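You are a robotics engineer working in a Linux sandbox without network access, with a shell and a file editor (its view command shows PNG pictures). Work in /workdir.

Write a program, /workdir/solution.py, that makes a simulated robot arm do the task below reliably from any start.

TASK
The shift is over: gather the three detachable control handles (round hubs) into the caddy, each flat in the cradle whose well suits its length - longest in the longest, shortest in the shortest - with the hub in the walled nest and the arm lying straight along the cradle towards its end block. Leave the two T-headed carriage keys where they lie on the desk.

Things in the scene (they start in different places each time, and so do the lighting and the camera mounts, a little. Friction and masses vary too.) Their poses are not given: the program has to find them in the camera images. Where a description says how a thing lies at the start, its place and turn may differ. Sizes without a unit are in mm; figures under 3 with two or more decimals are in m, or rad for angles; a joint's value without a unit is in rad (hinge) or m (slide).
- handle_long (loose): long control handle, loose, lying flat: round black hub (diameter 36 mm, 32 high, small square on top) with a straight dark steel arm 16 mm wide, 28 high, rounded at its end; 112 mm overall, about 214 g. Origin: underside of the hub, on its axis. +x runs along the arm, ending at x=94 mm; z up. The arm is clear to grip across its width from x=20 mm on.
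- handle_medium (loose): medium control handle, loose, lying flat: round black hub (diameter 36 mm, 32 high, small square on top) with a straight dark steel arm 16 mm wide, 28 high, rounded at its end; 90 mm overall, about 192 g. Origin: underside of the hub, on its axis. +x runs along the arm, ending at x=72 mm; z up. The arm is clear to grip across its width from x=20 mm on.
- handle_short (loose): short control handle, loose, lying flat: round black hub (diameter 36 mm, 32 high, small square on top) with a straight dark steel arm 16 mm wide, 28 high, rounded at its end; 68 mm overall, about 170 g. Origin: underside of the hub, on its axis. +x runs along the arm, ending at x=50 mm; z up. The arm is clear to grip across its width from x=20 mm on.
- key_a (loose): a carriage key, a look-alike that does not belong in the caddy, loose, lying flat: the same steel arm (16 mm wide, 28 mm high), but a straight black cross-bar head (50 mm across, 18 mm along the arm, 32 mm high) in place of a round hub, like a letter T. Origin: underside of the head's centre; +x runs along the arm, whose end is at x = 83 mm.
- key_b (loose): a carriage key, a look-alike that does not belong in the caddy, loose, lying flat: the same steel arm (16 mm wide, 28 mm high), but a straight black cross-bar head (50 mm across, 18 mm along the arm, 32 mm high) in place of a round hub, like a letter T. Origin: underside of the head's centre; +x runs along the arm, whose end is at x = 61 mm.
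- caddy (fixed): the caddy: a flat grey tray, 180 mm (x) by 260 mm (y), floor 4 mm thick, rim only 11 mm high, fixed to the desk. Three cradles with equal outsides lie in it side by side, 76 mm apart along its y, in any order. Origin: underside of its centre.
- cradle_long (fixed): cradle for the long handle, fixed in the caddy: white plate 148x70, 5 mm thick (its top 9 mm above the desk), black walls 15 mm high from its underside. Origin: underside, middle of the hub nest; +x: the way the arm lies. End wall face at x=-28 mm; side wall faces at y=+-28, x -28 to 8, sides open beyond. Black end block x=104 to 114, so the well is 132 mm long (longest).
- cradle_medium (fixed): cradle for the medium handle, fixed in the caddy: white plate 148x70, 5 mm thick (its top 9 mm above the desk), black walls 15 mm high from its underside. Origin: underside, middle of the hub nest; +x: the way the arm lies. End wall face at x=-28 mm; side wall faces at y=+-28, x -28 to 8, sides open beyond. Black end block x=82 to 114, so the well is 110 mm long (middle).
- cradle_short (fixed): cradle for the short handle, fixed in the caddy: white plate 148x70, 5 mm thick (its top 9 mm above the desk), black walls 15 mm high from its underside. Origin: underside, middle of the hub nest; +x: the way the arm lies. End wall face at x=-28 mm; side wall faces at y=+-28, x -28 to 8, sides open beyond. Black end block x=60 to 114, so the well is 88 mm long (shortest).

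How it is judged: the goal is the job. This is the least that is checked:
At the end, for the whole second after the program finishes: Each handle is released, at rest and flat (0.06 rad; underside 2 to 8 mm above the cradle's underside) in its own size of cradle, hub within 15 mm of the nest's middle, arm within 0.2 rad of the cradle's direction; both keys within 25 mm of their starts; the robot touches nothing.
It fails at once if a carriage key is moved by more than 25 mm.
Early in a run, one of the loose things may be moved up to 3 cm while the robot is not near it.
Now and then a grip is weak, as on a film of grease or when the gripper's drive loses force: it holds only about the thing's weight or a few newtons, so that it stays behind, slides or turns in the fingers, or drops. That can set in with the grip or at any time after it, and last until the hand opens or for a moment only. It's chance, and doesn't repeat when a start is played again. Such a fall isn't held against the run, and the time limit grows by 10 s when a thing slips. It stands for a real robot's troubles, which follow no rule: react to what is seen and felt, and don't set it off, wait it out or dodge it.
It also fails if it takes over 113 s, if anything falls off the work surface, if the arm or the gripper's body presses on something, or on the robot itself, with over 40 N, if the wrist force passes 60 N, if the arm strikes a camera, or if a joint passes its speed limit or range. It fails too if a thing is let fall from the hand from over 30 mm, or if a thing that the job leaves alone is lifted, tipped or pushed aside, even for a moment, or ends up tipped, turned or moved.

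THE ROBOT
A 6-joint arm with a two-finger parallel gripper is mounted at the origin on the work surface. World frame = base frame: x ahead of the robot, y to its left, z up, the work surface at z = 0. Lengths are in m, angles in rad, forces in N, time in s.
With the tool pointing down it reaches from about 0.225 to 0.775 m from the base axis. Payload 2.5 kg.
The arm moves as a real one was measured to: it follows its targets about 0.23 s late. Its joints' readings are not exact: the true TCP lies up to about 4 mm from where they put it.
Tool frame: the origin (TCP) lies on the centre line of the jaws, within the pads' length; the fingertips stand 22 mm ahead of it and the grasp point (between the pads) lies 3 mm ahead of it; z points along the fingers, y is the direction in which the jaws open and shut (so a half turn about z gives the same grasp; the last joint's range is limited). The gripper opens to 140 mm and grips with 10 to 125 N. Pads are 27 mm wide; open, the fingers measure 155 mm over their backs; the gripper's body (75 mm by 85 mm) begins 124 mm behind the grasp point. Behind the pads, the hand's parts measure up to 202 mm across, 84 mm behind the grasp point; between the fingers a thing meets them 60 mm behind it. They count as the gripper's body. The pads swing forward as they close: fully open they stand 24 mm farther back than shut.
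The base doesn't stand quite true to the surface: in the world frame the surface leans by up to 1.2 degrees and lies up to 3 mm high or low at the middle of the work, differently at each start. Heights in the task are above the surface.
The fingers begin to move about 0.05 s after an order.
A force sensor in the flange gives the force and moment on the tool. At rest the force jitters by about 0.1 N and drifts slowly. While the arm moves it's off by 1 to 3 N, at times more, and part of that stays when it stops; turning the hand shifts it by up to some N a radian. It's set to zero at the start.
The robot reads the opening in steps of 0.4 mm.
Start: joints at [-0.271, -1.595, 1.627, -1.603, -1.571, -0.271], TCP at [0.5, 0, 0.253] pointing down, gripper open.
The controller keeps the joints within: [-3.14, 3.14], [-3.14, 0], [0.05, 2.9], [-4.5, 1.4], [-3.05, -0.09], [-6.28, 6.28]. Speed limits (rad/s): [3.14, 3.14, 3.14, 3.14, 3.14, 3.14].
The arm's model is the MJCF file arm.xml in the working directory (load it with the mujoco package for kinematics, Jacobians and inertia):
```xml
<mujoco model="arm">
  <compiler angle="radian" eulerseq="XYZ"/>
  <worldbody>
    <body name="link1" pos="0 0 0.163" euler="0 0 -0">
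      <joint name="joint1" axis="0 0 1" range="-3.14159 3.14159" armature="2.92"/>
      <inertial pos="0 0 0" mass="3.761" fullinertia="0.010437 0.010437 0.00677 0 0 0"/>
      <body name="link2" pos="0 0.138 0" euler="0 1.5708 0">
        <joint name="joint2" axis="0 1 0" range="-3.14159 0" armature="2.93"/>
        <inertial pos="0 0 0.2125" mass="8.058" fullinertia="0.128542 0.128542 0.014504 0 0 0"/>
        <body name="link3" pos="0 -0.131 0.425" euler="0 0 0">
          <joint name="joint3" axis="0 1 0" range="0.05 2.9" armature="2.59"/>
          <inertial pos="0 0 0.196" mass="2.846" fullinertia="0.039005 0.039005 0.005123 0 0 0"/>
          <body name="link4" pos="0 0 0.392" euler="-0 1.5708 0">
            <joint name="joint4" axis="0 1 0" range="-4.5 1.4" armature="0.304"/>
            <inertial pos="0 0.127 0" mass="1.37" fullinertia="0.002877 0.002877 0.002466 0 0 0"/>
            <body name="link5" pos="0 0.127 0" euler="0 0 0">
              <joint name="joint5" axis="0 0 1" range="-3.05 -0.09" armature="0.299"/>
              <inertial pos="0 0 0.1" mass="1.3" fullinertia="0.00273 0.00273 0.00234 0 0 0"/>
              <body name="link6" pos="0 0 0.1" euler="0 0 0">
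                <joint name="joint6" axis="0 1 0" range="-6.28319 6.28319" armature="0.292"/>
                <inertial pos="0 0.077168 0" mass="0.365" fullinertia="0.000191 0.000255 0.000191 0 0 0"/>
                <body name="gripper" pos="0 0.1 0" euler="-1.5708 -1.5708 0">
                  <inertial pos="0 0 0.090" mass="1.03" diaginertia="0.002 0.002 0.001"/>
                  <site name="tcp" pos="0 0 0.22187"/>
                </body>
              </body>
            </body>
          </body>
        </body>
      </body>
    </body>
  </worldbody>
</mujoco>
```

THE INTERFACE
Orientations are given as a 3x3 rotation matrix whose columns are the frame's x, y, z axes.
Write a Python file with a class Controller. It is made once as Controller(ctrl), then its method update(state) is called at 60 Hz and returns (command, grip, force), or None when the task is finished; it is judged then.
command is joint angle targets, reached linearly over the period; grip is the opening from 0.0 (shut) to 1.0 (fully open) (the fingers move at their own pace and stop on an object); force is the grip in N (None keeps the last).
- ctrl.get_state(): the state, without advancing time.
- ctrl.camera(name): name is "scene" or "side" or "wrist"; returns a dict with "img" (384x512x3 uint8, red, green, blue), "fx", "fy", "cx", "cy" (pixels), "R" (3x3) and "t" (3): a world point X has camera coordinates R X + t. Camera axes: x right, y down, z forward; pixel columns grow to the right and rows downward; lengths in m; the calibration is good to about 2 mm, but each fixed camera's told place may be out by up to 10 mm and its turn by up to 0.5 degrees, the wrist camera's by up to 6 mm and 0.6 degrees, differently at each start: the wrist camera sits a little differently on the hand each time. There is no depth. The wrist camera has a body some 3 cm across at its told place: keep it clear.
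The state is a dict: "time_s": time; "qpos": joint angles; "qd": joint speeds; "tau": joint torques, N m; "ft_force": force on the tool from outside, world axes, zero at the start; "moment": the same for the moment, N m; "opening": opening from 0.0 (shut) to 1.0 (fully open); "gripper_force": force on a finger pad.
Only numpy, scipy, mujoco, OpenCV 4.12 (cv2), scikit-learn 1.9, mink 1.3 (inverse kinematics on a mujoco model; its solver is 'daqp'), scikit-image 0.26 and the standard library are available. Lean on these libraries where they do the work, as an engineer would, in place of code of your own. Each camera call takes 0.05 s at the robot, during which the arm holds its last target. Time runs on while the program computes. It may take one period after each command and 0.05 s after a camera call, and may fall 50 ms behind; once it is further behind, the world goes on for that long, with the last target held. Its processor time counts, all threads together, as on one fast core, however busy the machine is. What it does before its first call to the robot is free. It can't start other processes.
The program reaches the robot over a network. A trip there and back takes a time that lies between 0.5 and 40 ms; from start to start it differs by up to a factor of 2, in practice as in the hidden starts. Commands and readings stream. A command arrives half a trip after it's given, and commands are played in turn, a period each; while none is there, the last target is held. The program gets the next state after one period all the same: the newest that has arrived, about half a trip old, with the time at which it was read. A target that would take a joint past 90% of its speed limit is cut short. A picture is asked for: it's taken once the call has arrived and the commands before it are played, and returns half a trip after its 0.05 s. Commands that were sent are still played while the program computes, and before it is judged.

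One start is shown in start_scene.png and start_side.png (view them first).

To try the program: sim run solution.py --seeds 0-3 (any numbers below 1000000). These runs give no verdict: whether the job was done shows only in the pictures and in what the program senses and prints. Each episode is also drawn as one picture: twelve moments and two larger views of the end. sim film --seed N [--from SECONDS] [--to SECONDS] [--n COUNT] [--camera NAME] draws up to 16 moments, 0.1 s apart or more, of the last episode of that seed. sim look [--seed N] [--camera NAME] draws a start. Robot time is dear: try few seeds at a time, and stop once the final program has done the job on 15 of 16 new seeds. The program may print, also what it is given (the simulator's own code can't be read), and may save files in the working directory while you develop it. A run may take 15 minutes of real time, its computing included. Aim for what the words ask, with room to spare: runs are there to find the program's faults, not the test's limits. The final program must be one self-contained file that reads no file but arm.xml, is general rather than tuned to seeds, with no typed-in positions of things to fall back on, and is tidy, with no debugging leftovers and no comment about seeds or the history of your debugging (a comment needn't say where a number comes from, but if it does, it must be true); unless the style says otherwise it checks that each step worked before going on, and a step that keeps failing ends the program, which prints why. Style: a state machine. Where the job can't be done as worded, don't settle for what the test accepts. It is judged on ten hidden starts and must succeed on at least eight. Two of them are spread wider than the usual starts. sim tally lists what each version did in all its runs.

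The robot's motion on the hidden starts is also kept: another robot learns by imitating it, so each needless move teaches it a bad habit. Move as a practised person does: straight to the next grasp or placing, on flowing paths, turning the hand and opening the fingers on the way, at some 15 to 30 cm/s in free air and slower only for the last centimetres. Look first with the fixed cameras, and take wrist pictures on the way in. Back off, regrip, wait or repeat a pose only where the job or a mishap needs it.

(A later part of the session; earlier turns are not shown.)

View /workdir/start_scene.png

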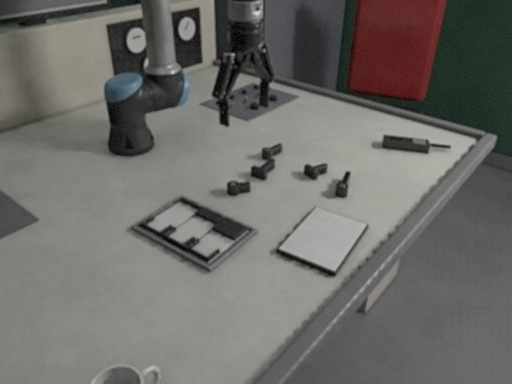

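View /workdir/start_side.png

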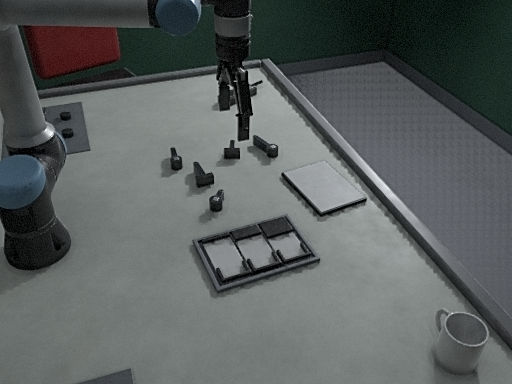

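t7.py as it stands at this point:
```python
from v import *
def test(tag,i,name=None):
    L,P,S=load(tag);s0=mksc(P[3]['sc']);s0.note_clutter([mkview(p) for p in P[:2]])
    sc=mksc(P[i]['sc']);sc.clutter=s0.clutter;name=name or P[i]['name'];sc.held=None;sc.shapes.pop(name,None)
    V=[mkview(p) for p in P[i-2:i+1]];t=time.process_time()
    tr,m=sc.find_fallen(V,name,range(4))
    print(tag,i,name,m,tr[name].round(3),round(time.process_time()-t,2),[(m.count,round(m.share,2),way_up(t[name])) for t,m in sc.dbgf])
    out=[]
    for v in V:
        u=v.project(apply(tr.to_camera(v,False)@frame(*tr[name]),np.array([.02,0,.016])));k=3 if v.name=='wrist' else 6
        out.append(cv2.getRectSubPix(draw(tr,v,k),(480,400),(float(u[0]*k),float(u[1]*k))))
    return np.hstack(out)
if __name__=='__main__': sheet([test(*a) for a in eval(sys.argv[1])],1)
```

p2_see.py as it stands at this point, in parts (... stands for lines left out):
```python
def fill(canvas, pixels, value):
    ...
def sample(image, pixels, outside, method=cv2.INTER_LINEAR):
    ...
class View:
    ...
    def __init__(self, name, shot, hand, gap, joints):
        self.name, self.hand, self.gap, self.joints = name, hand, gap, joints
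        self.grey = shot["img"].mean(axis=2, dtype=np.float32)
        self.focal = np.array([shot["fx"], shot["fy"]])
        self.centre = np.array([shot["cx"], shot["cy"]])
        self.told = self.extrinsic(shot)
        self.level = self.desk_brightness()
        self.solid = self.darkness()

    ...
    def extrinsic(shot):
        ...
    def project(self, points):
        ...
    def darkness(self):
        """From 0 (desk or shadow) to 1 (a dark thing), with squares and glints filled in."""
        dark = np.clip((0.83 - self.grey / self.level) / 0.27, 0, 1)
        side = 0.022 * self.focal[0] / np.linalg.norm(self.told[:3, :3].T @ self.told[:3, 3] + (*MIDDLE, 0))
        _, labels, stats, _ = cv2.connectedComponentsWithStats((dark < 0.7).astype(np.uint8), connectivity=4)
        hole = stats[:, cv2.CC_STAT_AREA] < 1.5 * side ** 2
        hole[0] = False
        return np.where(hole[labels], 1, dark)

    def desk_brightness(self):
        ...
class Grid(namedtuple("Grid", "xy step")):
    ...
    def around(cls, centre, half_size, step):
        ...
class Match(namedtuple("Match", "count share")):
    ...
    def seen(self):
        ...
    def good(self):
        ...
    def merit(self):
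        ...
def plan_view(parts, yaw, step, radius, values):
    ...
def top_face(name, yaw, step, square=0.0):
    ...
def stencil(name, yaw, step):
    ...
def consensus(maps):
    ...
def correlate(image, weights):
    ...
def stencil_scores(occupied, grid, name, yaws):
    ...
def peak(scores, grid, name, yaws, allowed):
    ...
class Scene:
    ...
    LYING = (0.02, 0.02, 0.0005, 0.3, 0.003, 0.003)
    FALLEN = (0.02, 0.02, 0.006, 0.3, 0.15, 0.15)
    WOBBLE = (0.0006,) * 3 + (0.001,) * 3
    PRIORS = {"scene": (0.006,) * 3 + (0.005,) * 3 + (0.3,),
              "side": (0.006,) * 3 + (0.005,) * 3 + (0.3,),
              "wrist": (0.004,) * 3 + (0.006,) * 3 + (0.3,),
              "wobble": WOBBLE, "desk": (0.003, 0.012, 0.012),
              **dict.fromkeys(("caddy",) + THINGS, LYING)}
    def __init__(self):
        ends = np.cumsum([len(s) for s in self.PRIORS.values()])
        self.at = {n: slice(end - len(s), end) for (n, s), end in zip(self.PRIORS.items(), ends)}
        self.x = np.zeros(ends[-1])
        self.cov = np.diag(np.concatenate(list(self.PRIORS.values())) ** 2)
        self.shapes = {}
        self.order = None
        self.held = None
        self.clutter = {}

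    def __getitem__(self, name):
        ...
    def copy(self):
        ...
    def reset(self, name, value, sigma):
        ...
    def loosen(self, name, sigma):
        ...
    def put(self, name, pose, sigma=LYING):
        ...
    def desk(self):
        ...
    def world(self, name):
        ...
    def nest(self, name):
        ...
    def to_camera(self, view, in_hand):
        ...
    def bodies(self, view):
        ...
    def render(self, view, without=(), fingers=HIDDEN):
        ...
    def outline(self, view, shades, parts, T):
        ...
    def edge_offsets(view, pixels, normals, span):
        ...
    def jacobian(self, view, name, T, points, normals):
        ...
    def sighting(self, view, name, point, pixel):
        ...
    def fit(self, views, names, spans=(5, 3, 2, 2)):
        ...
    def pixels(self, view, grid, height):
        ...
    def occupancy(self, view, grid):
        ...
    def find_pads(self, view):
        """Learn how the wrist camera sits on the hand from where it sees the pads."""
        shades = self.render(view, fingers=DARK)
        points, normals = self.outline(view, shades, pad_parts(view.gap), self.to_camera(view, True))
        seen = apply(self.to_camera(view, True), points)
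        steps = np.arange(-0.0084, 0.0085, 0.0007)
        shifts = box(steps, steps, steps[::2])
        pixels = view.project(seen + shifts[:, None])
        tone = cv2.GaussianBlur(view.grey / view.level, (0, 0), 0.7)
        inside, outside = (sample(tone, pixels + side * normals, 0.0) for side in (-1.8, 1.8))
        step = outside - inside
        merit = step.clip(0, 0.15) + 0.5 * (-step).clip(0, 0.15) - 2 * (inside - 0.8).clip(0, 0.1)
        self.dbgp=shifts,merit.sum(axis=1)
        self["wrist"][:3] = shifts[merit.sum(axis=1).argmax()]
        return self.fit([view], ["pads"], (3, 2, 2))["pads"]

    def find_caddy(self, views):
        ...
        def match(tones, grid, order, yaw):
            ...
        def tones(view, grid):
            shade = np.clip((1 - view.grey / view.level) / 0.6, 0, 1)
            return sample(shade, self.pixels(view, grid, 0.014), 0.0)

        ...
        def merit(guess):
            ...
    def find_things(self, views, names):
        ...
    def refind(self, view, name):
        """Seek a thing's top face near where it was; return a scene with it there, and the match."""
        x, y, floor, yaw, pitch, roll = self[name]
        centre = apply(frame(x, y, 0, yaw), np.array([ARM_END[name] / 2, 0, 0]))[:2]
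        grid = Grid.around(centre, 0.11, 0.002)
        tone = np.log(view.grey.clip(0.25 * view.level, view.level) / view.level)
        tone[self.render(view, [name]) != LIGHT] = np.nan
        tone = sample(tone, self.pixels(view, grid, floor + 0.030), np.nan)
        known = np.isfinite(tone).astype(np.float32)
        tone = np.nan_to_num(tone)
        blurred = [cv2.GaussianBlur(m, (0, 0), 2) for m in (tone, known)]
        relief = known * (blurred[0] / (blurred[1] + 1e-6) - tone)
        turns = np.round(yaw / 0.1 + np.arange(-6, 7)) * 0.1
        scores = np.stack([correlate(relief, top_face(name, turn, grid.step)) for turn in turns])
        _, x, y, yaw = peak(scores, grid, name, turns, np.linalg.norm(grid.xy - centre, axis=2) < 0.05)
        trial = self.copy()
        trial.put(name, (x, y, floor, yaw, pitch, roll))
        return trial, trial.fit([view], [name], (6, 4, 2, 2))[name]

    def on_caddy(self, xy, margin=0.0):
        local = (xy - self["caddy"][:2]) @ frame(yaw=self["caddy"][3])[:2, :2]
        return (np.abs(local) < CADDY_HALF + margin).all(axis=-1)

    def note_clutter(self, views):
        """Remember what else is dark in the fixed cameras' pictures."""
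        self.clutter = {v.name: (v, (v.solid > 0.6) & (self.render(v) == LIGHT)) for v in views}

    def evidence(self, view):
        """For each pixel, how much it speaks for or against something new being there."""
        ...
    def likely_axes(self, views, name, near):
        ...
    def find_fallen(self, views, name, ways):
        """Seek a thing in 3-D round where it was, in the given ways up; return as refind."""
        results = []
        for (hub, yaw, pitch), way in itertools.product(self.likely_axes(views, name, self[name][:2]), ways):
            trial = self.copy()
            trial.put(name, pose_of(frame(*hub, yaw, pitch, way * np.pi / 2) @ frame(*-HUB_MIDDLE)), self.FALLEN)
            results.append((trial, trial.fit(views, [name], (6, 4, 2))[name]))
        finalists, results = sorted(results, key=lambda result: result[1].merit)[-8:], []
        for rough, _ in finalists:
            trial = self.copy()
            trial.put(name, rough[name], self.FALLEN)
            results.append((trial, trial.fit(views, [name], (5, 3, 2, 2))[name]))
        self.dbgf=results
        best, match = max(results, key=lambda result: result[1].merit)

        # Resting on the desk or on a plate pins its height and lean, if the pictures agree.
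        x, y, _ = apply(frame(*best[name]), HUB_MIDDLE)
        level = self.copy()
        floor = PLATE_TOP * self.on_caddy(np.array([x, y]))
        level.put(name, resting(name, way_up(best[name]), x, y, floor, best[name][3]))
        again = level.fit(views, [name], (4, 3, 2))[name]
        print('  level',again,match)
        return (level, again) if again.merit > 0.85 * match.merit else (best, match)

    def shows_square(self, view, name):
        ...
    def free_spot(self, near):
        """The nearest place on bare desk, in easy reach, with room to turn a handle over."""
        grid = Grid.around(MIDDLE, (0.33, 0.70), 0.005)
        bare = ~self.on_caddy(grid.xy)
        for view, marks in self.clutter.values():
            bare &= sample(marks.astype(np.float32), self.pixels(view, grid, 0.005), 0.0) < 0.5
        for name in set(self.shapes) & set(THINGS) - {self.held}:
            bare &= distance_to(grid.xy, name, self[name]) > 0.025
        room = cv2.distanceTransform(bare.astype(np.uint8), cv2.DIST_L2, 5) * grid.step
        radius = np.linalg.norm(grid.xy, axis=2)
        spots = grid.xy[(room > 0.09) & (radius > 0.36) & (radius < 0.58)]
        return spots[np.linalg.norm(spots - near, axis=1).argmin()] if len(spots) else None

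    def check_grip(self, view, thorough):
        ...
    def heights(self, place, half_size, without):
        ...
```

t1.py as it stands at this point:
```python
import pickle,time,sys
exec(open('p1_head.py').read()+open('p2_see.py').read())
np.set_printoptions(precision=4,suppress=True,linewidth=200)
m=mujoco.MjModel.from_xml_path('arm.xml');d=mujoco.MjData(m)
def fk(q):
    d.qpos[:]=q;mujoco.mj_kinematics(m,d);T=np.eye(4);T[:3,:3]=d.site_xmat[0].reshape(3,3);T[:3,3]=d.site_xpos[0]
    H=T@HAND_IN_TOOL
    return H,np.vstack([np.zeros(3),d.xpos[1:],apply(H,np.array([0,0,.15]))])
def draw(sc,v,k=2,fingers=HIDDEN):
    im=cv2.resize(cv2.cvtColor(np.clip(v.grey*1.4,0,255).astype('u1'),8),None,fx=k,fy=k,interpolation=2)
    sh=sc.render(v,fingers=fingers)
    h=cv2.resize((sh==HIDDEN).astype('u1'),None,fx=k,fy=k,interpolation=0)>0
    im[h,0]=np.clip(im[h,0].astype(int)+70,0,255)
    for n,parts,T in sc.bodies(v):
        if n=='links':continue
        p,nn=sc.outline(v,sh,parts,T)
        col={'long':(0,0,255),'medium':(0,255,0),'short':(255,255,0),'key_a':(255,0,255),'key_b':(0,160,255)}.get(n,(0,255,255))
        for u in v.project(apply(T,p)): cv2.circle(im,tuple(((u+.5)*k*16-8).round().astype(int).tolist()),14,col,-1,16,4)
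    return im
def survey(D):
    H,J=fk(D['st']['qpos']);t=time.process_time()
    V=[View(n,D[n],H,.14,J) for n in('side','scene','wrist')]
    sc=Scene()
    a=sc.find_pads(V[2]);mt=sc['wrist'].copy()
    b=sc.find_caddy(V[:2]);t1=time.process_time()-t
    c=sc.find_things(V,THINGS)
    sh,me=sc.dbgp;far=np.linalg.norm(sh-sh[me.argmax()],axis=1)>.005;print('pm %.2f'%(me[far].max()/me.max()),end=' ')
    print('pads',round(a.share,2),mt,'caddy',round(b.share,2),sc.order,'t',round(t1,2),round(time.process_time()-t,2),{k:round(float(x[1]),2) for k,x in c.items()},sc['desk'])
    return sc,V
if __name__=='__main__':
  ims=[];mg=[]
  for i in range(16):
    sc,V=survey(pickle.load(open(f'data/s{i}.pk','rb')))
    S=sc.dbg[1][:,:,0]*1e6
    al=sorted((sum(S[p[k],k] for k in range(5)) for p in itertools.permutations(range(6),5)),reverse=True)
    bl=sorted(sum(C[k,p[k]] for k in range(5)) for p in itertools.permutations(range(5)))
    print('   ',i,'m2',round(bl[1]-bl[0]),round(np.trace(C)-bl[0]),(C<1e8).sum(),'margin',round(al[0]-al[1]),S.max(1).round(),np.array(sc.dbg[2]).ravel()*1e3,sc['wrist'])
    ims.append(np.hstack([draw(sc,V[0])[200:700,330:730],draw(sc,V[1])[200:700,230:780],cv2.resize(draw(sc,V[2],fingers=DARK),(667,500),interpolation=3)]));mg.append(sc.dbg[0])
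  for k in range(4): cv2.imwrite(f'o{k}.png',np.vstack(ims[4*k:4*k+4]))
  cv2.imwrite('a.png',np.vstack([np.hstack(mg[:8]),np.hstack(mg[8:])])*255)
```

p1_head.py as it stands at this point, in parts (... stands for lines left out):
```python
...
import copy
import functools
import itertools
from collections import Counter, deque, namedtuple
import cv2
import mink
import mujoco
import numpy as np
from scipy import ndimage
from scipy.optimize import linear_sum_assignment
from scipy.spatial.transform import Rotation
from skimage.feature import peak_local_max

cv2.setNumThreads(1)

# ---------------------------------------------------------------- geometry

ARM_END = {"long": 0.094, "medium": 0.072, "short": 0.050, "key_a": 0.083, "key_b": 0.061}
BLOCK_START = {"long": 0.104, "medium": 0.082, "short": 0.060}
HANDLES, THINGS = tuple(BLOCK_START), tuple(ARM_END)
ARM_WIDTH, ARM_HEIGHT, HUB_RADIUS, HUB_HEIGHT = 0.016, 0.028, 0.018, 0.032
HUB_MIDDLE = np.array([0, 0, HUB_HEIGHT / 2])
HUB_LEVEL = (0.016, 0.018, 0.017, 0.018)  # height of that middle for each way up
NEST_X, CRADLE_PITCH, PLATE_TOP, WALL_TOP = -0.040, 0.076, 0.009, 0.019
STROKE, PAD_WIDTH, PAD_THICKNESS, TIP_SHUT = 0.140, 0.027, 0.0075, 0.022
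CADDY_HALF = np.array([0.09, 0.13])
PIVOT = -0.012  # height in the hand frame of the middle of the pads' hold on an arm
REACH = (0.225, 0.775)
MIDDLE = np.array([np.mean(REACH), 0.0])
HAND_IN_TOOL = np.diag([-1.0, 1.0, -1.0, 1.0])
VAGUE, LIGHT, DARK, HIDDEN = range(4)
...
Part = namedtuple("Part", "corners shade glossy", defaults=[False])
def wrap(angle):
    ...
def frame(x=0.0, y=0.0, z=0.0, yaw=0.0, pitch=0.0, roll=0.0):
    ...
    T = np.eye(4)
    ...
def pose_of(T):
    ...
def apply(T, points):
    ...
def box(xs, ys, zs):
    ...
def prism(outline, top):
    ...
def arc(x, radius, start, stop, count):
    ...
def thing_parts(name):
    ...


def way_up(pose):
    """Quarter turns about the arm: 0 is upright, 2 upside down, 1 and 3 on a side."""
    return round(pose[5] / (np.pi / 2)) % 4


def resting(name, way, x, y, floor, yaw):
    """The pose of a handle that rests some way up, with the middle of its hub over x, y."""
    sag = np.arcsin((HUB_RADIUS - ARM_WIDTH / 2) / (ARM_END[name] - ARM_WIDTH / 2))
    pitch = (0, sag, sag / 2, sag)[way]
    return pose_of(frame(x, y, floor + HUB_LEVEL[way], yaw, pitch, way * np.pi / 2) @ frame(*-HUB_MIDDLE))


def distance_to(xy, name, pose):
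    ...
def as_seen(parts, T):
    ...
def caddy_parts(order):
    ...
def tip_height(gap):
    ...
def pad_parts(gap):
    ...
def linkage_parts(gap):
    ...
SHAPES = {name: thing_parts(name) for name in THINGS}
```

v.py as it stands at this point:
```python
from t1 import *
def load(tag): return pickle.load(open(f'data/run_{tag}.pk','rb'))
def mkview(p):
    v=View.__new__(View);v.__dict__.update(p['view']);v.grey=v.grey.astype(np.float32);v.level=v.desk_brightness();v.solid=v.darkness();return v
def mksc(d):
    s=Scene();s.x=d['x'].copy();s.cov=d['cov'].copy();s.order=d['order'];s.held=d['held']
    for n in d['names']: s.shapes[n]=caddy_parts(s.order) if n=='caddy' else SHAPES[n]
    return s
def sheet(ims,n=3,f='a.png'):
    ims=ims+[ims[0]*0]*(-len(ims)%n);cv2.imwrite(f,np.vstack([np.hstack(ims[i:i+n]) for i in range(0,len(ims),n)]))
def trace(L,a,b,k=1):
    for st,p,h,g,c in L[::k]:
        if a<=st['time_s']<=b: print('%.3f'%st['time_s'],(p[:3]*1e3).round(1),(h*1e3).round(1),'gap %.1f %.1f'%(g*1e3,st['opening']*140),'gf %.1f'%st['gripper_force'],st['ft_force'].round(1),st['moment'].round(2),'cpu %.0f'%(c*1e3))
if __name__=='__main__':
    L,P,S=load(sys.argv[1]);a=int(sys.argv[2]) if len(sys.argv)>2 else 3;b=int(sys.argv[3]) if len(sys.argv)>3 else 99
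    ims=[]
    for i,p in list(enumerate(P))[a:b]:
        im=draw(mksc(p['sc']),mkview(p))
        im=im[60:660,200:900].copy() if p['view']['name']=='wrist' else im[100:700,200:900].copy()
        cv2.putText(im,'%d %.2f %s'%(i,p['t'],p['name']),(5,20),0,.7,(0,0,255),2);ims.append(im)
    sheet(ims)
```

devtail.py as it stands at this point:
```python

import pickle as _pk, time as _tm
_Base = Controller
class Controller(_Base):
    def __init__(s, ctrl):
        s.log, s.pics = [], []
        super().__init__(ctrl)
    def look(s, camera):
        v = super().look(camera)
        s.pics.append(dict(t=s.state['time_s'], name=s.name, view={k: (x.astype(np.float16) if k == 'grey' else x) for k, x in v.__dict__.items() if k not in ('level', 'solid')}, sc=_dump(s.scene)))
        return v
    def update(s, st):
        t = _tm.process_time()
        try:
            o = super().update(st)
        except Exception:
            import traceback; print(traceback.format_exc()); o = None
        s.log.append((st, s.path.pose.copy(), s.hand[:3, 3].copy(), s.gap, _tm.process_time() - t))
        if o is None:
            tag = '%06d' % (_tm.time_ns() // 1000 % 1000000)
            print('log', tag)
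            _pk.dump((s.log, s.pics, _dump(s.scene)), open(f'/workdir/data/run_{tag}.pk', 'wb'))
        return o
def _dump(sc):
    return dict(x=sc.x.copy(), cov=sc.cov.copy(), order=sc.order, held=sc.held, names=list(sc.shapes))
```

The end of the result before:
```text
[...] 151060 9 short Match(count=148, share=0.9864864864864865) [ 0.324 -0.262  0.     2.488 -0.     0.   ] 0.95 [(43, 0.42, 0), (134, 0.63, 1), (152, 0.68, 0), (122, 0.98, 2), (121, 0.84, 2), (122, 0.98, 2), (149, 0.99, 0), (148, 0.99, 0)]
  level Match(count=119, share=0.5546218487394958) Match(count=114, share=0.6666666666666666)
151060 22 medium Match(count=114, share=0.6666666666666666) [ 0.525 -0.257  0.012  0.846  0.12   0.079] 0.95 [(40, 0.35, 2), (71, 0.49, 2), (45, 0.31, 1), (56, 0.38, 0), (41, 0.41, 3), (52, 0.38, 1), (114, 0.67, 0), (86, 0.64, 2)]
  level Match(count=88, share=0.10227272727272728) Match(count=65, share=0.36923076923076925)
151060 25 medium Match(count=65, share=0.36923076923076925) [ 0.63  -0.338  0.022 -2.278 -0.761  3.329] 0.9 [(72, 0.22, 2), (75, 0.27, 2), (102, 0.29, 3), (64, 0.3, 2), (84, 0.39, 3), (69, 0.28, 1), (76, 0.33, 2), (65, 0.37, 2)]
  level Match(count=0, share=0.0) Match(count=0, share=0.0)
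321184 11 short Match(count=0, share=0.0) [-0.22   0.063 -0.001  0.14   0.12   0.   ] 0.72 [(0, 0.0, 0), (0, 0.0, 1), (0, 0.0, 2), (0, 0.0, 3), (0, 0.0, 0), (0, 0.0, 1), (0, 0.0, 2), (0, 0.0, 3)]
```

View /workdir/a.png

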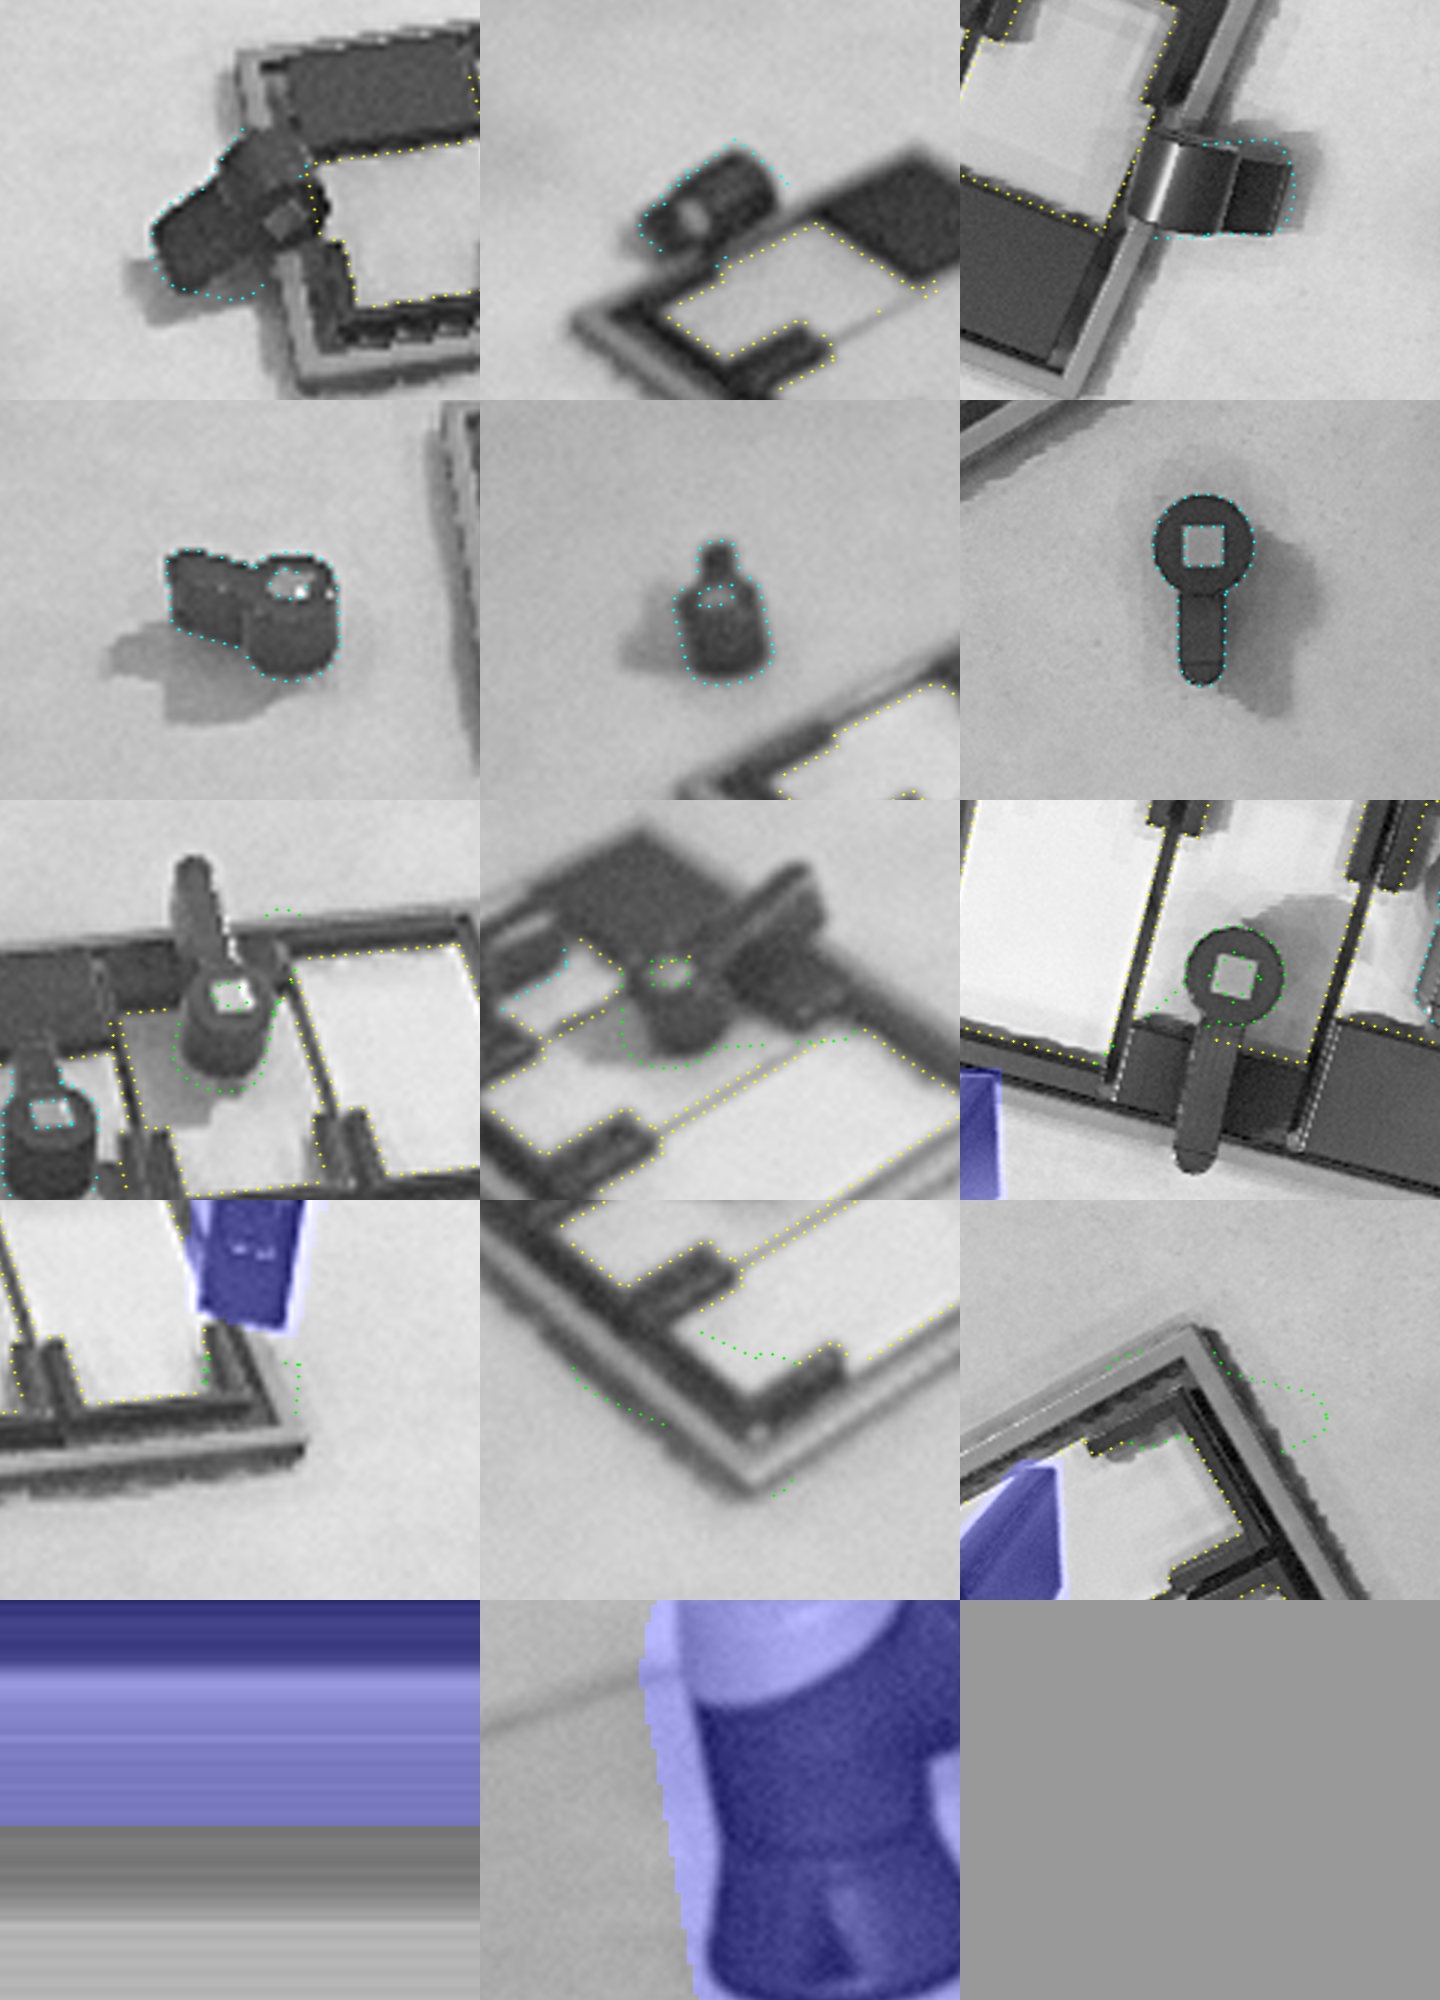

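```bash
cd /workdir; cat > t8.py <<'E'
from v import *
ims=[]
for tag,i,c in (('201265',8,(.36,-.23)),('151060',22,(.525,-.24))):
    L,P,S=load(tag);s0=mksc(P[3]['sc']);s0.note_clutter([mkview(p) for p in P[:2]])
    sc=mksc(P[i]['sc']);sc.clutter=s0.clutter;name=P[i]['name'];sc.held=None;sc.shapes.pop(name,None)
    V=[mkview(p) for p in P[i-2:i+1]];out=[]
    for g in sc.likely_axes(V,name,sc[name][:2]): print(g[0].round(3),round(g[1],2),round(g[2],2))
    print()
    for v in V:
        u=v.project(apply(sc.to_camera(v,False),np.array([*c,.016])));k=3 if v.name=='wrist' else 6
        e=cv2.resize(((sc.evidence(v)+1.5)*100).astype('u1'),None,fx=k,fy=k,interpolation=0)
        out.append(cv2.getRectSubPix(e,(600,500),(float(u[0]*k),float(u[1]*k))))
    ims.append(np.hstack(out))
sheet(ims,1)
E
python t8.py
```

View /workdir/a.png

```text
[ 0.353 -0.236  0.015] 5.45 -0.72
[ 0.353 -0.236  0.015] 0.56 -0.72
[ 0.353 -0.236  0.015] 5.31 -0.36
[ 0.41  -0.26   0.072] 2.93 0.72
[ 0.41  -0.26   0.072] 2.09 0.72
[ 0.41  -0.26   0.072] 3.49 0.72
[ 0.41  -0.2    0.015] 3.63 -0.24
[ 0.41  -0.2    0.015] 4.19 -0.36
[ 0.41  -0.2    0.015] 4.19 0.12
[ 0.401 -0.305  0.015] 1.95 -0.72

[ 0.522 -0.252  0.015] 2.09 0.12
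[ 0.522 -0.252  0.015] 4.05 -0.72
[ 0.522 -0.252  0.015] 0.84 0.12
[ 0.48  -0.309  0.072] 0.84 0.36
[ 0.48  -0.309  0.072] 2.65 0.72
[ 0.534 -0.198  0.042] 4.61 0.48
[ 0.48  -0.309  0.072] 0.7 0.0
[ 0.432 -0.285  0.024] 5.72 -0.72
[ 0.534 -0.198  0.042] 4.75 0.12
[ 0.534 -0.198  0.042] 4.19 0.36
```

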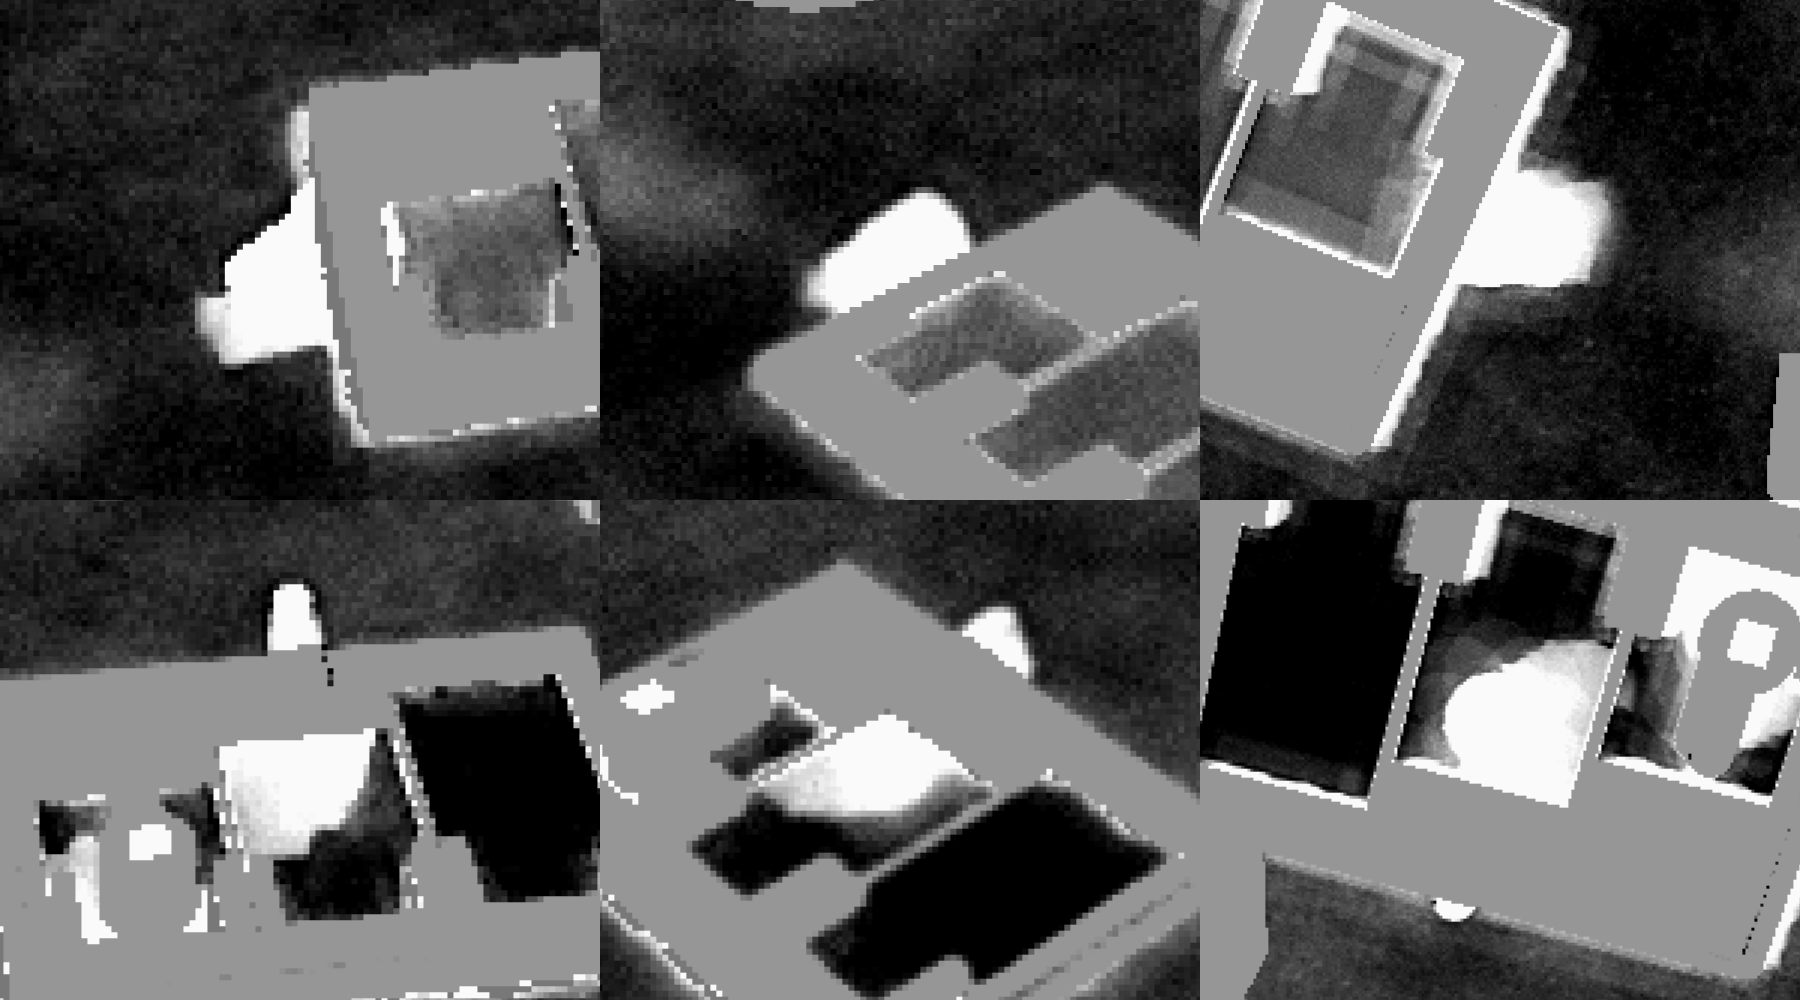

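```bash
cd /workdir; python - <<'E'
s=open('p2_see.py').read()
a=s.index("    def note_clutter(");b=s.index("        finalists, results")
s=s[:a]+'''    def note_background(self, views):
        """Remember how the fixed cameras show the desk, with the loose things painted out."""
        for view in views:
            tone = view.tone.copy()
            tone[self.covered(view, 7)] = 1
            self.background[view.name] = view, tone

    def covered(self, view, size):
        """The pixels that the robot or a loose thing covers, with a border."""
        mask = (self.render(view) == HIDDEN).astype(np.uint8)
        for name, parts, T in self.bodies(view):
            for part in parts * (name in THINGS):
                fill(mask, view.project(apply(T, part.corners)), 1)
        return cv2.dilate(mask, np.ones((size, size), np.uint8)) > 0

    def evidence(self, view):
        """For each pixel, how much it speaks for or against something new being there."""
        dark = np.clip((0.75 - view.tone) / 0.2, 0, 1)
        if view.name in self.background:
            change = cv2.GaussianBlur(np.log(view.tone / self.background[view.name][1]), (0, 0), 0.7)
            new = np.clip((np.abs(change) - 0.07) / 0.2, 0, 1)
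            votes = new * dark - (1 - new) * (1.2 - 0.9 * dark)
        else:
            votes = dark * (self.render(view) == LIGHT) - 1.2 * (1 - view.solid) * (view.tone > 0.8)
        return np.where(self.covered(view, 3), 0, votes).astype(np.float32)

    def likely_poses(self, views, name, ways):
        """Guesses, best first, for a thing that is missing from the scene but has not gone far."""
        grid, layers = Grid.around(self[name][:2], 0.24, 0.003), np.arange(0, 0.09, 0.003)
        votes = [self.evidence(view) for view in views]
        volume = sum(np.stack([sample(vote, self.pixels(view, grid, z), 0.0) for z in layers], axis=2)
                     for view, vote in zip(views, votes))
        ground = self.heights(frame(*self[name][:2]), 0.24, name)[::3, ::3].T
        volume[layers < ground[..., None]] = -3
        radius = np.linalg.norm(grid.xy, axis=2)
        hubs = ndimage.uniform_filter(volume, 9, mode="constant", cval=-3)
        hubs[(radius < REACH[0]) | (radius > REACH[1])] = hubs[:, :, layers < 0.014] = -np.inf
        arms = ndimage.uniform_filter(volume, 4, mode="constant", cval=-3)
        turns = box(np.radians(range(0, 360, 8)), np.arange(-0.84, 0.85, 0.12), (0,))[:, :2]
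        directions = Rotation.from_euler("ZY", turns).apply((1, 0, 0))
        reach = directions[:, None] * np.arange(0.021, ARM_END[name] - 0.004, 0.005)[:, None]
        cameras = [self.to_camera(view, False) for view in views]

        def coverage(pose):
            total = 0.0
            for view, vote, T in zip(views, votes, cameras):
                parts = [view.project(apply(T @ frame(*pose), p.corners)) for p in SHAPES[name][:2]]
                left, top = np.vstack(parts).min(axis=0).astype(int).clip(0)
                patch = vote[top:top + 120, left:left + 120]
                mask = np.zeros((120, 120), np.uint8)
                for pixels in parts:
                    fill(mask, pixels - (left, top), 1)
                total += patch[mask[:len(patch), :patch.shape[1]] > 0].sum() * (0.4 if view.name == "wrist" else 1)
            return total

        guesses, coarse = [], hubs[::2, ::2, 1::2]
        for index in np.argsort(coarse, axis=None)[-120:]:
            cell = 2 * np.array(np.unravel_index(index, coarse.shape)) + (0, 0, 1)
            where = cell[:, None, None] + np.moveaxis(reach[..., [1, 0, 2]], 2, 0) / grid.step
            scores = ndimage.map_coordinates(arms, where, order=0, cval=-3).sum(axis=1)
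            for _ in range(3):
                k = scores.argmax()
                scores[directions @ directions[k] > 0.95] = -np.inf
                axis = np.r_[grid.xy[cell[0], cell[1]], layers[cell[2]], turns[k]]
                for side in {way % 2 for way in ways}:
                    guesses.append((coverage(about_hub(*axis, side * np.pi / 2)), side, axis))
        taken = []
        for _, side, axis in sorted(guesses, key=lambda guess: -guess[0]):
            if all(side != s or np.any(np.abs(wrap(axis - a)) > (0.007, 0.007, 0.007, 0.2, 0.2)) for s, a in taken):
                taken.append((side, axis))
                yield from (about_hub(*axis, way * np.pi / 2) for way in ways if way % 2 == side)

    def find_fallen(self, views, name, ways):
        """Seek a thing in 3-D round where it was, in the given ways up; return as refind."""
        results = []
        for pose in itertools.islice(self.likely_poses(views, name, ways), 80):
            trial = self.copy()
            trial.put(name, pose, self.FALLEN)
            results.append((trial, trial.fit(views, [name], (6, 4, 2))[name]))
            if len(results) >= 12 and len(results) % 2 == 0 and max(m.share * (m.count > 80) for _, m in results) > 0.85:
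                break
        print('  tried',len(results))
'''+s[b:]
s=s.replace("self.clutter = {}","self.background = {}")
s=s.replace('''        for view, marks in self.clutter.values():
            bare &= sample(marks.astype(np.float32), self.pixels(view, grid, 0.005), 0.0) < 0.5
''','''        for view, tone in self.background.values():
            bare &= sample(tone, self.pixels(view, grid, 0.005), 1.0) > 0.65
''')
s=s.replace('''        self.level = self.desk_brightness()
''','''        self.tone = (self.grey + 0.5) / self.desk_brightness()
''').replace("self.grey / self.level","self.tone").replace("view.grey / view.level","view.tone").replace("np.log(view.grey.clip(0.25 * view.level, view.level) / view.level)","np.log(view.tone.clip(0.25, 1))")
assert 'view.level' not in s
open('p2_see.py','w').write(s)
s=open('p1_head.py').read().replace("from skimage.feature import peak_local_max\n","")
s=s.replace('''def resting(''','''def about_hub(*pose):
    """A handle's pose from that of the middle of its hub."""
    return pose_of(frame(*pose) @ frame(*-HUB_MIDDLE))


def resting(''').replace("pose_of(frame(x, y, floor + HUB_LEVEL[way], yaw, pitch, way * np.pi / 2) @ frame(*-HUB_MIDDLE))","about_hub(x, y, floor + HUB_LEVEL[way], yaw, pitch, way * np.pi / 2)")
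open('p1_head.py','w').write(s)
E
sed -i 's/v.level=v.desk_brightness()/v.tone=(v.grey+.5)\/v.desk_brightness()/' v.py; sed -i "s/('level', 'solid')/('tone', 'solid')/" devtail.py
sed -i 's/note_clutter/note_background/;s/sc.clutter=s0.clutter/sc.background=s0.background/' t7.py
python t7.py "[('201265',8),('151060',9),('151060',22),('060189',9),('387598',17)]"
```

View /workdir/a.png

```text
  tried 80
  level Match(count=107, share=0.5420560747663551) Match(count=99, share=0.8686868686868687)
201265 8 short Match(count=99, share=0.8686868686868687) [ 0.376 -0.22   0.029 -3.081  0.527 -1.576] 2.04 [(104, 0.72, 3), (99, 0.69, 1), (99, 0.87, 3), (80, 0.75, 2), (92, 0.66, 1), (101, 0.84, 3), (101, 0.85, 3), (99, 0.85, 3)]
  tried 12
  level Match(count=148, share=0.9864864864864865) Match(count=150, share=0.9933333333333333)
151060 9 short Match(count=148, share=0.9864864864864865) [ 0.324 -0.262  0.     2.489 -0.     0.   ] 0.81 [(145, 0.43, 1), (127, 0.54, 1), (127, 0.52, 1), (140, 0.53, 3), (156, 0.66, 0), (122, 0.98, 2), (121, 0.98, 2), (150, 0.99, 0)]
  tried 12
  level Match(count=112, share=0.75) Match(count=121, share=0.9834710743801653)
151060 22 medium Match(count=121, share=0.9834710743801653) [ 0.53  -0.25   0.014  1.469 -0.212  0.01 ] 0.81 [(126, 0.96, 0), (80, 0.75, 2), (91, 0.97, 2), (122, 0.97, 0), (121, 0.98, 0), (91, 0.97, 2), (91, 0.97, 2), (122, 0.97, 0)]
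  tried 12
  level Match(count=156, share=0.9551282051282052) Match(count=155, share=0.9483870967741935)
060189 9 long Match(count=156, share=0.9551282051282052) [ 0.502  0.161 -0.     1.404  0.    -0.   ] 0.92 [(149, 0.53, 1), (155, 0.94, 0), (155, 0.55, 3), (142, 0.89, 2), (154, 0.48, 1), (150, 0.55, 1), (141, 0.97, 2), (155, 0.95, 0)]
  tried 12
  level Match(count=148, share=0.9054054054054054) Match(count=149, share=0.9798657718120806)
387598 17 medium Match(count=149, share=0.9798657718120806) [0.586 0.035 0.    1.322 0.011 0.04 ] 0.85 [(145, 0.53, 3), (139, 0.47, 1), (139, 0.48, 1), (137, 0.5, 3), (128, 0.95, 2), (149, 0.98, 0), (126, 0.98, 2), (147, 0.98, 0)]
```

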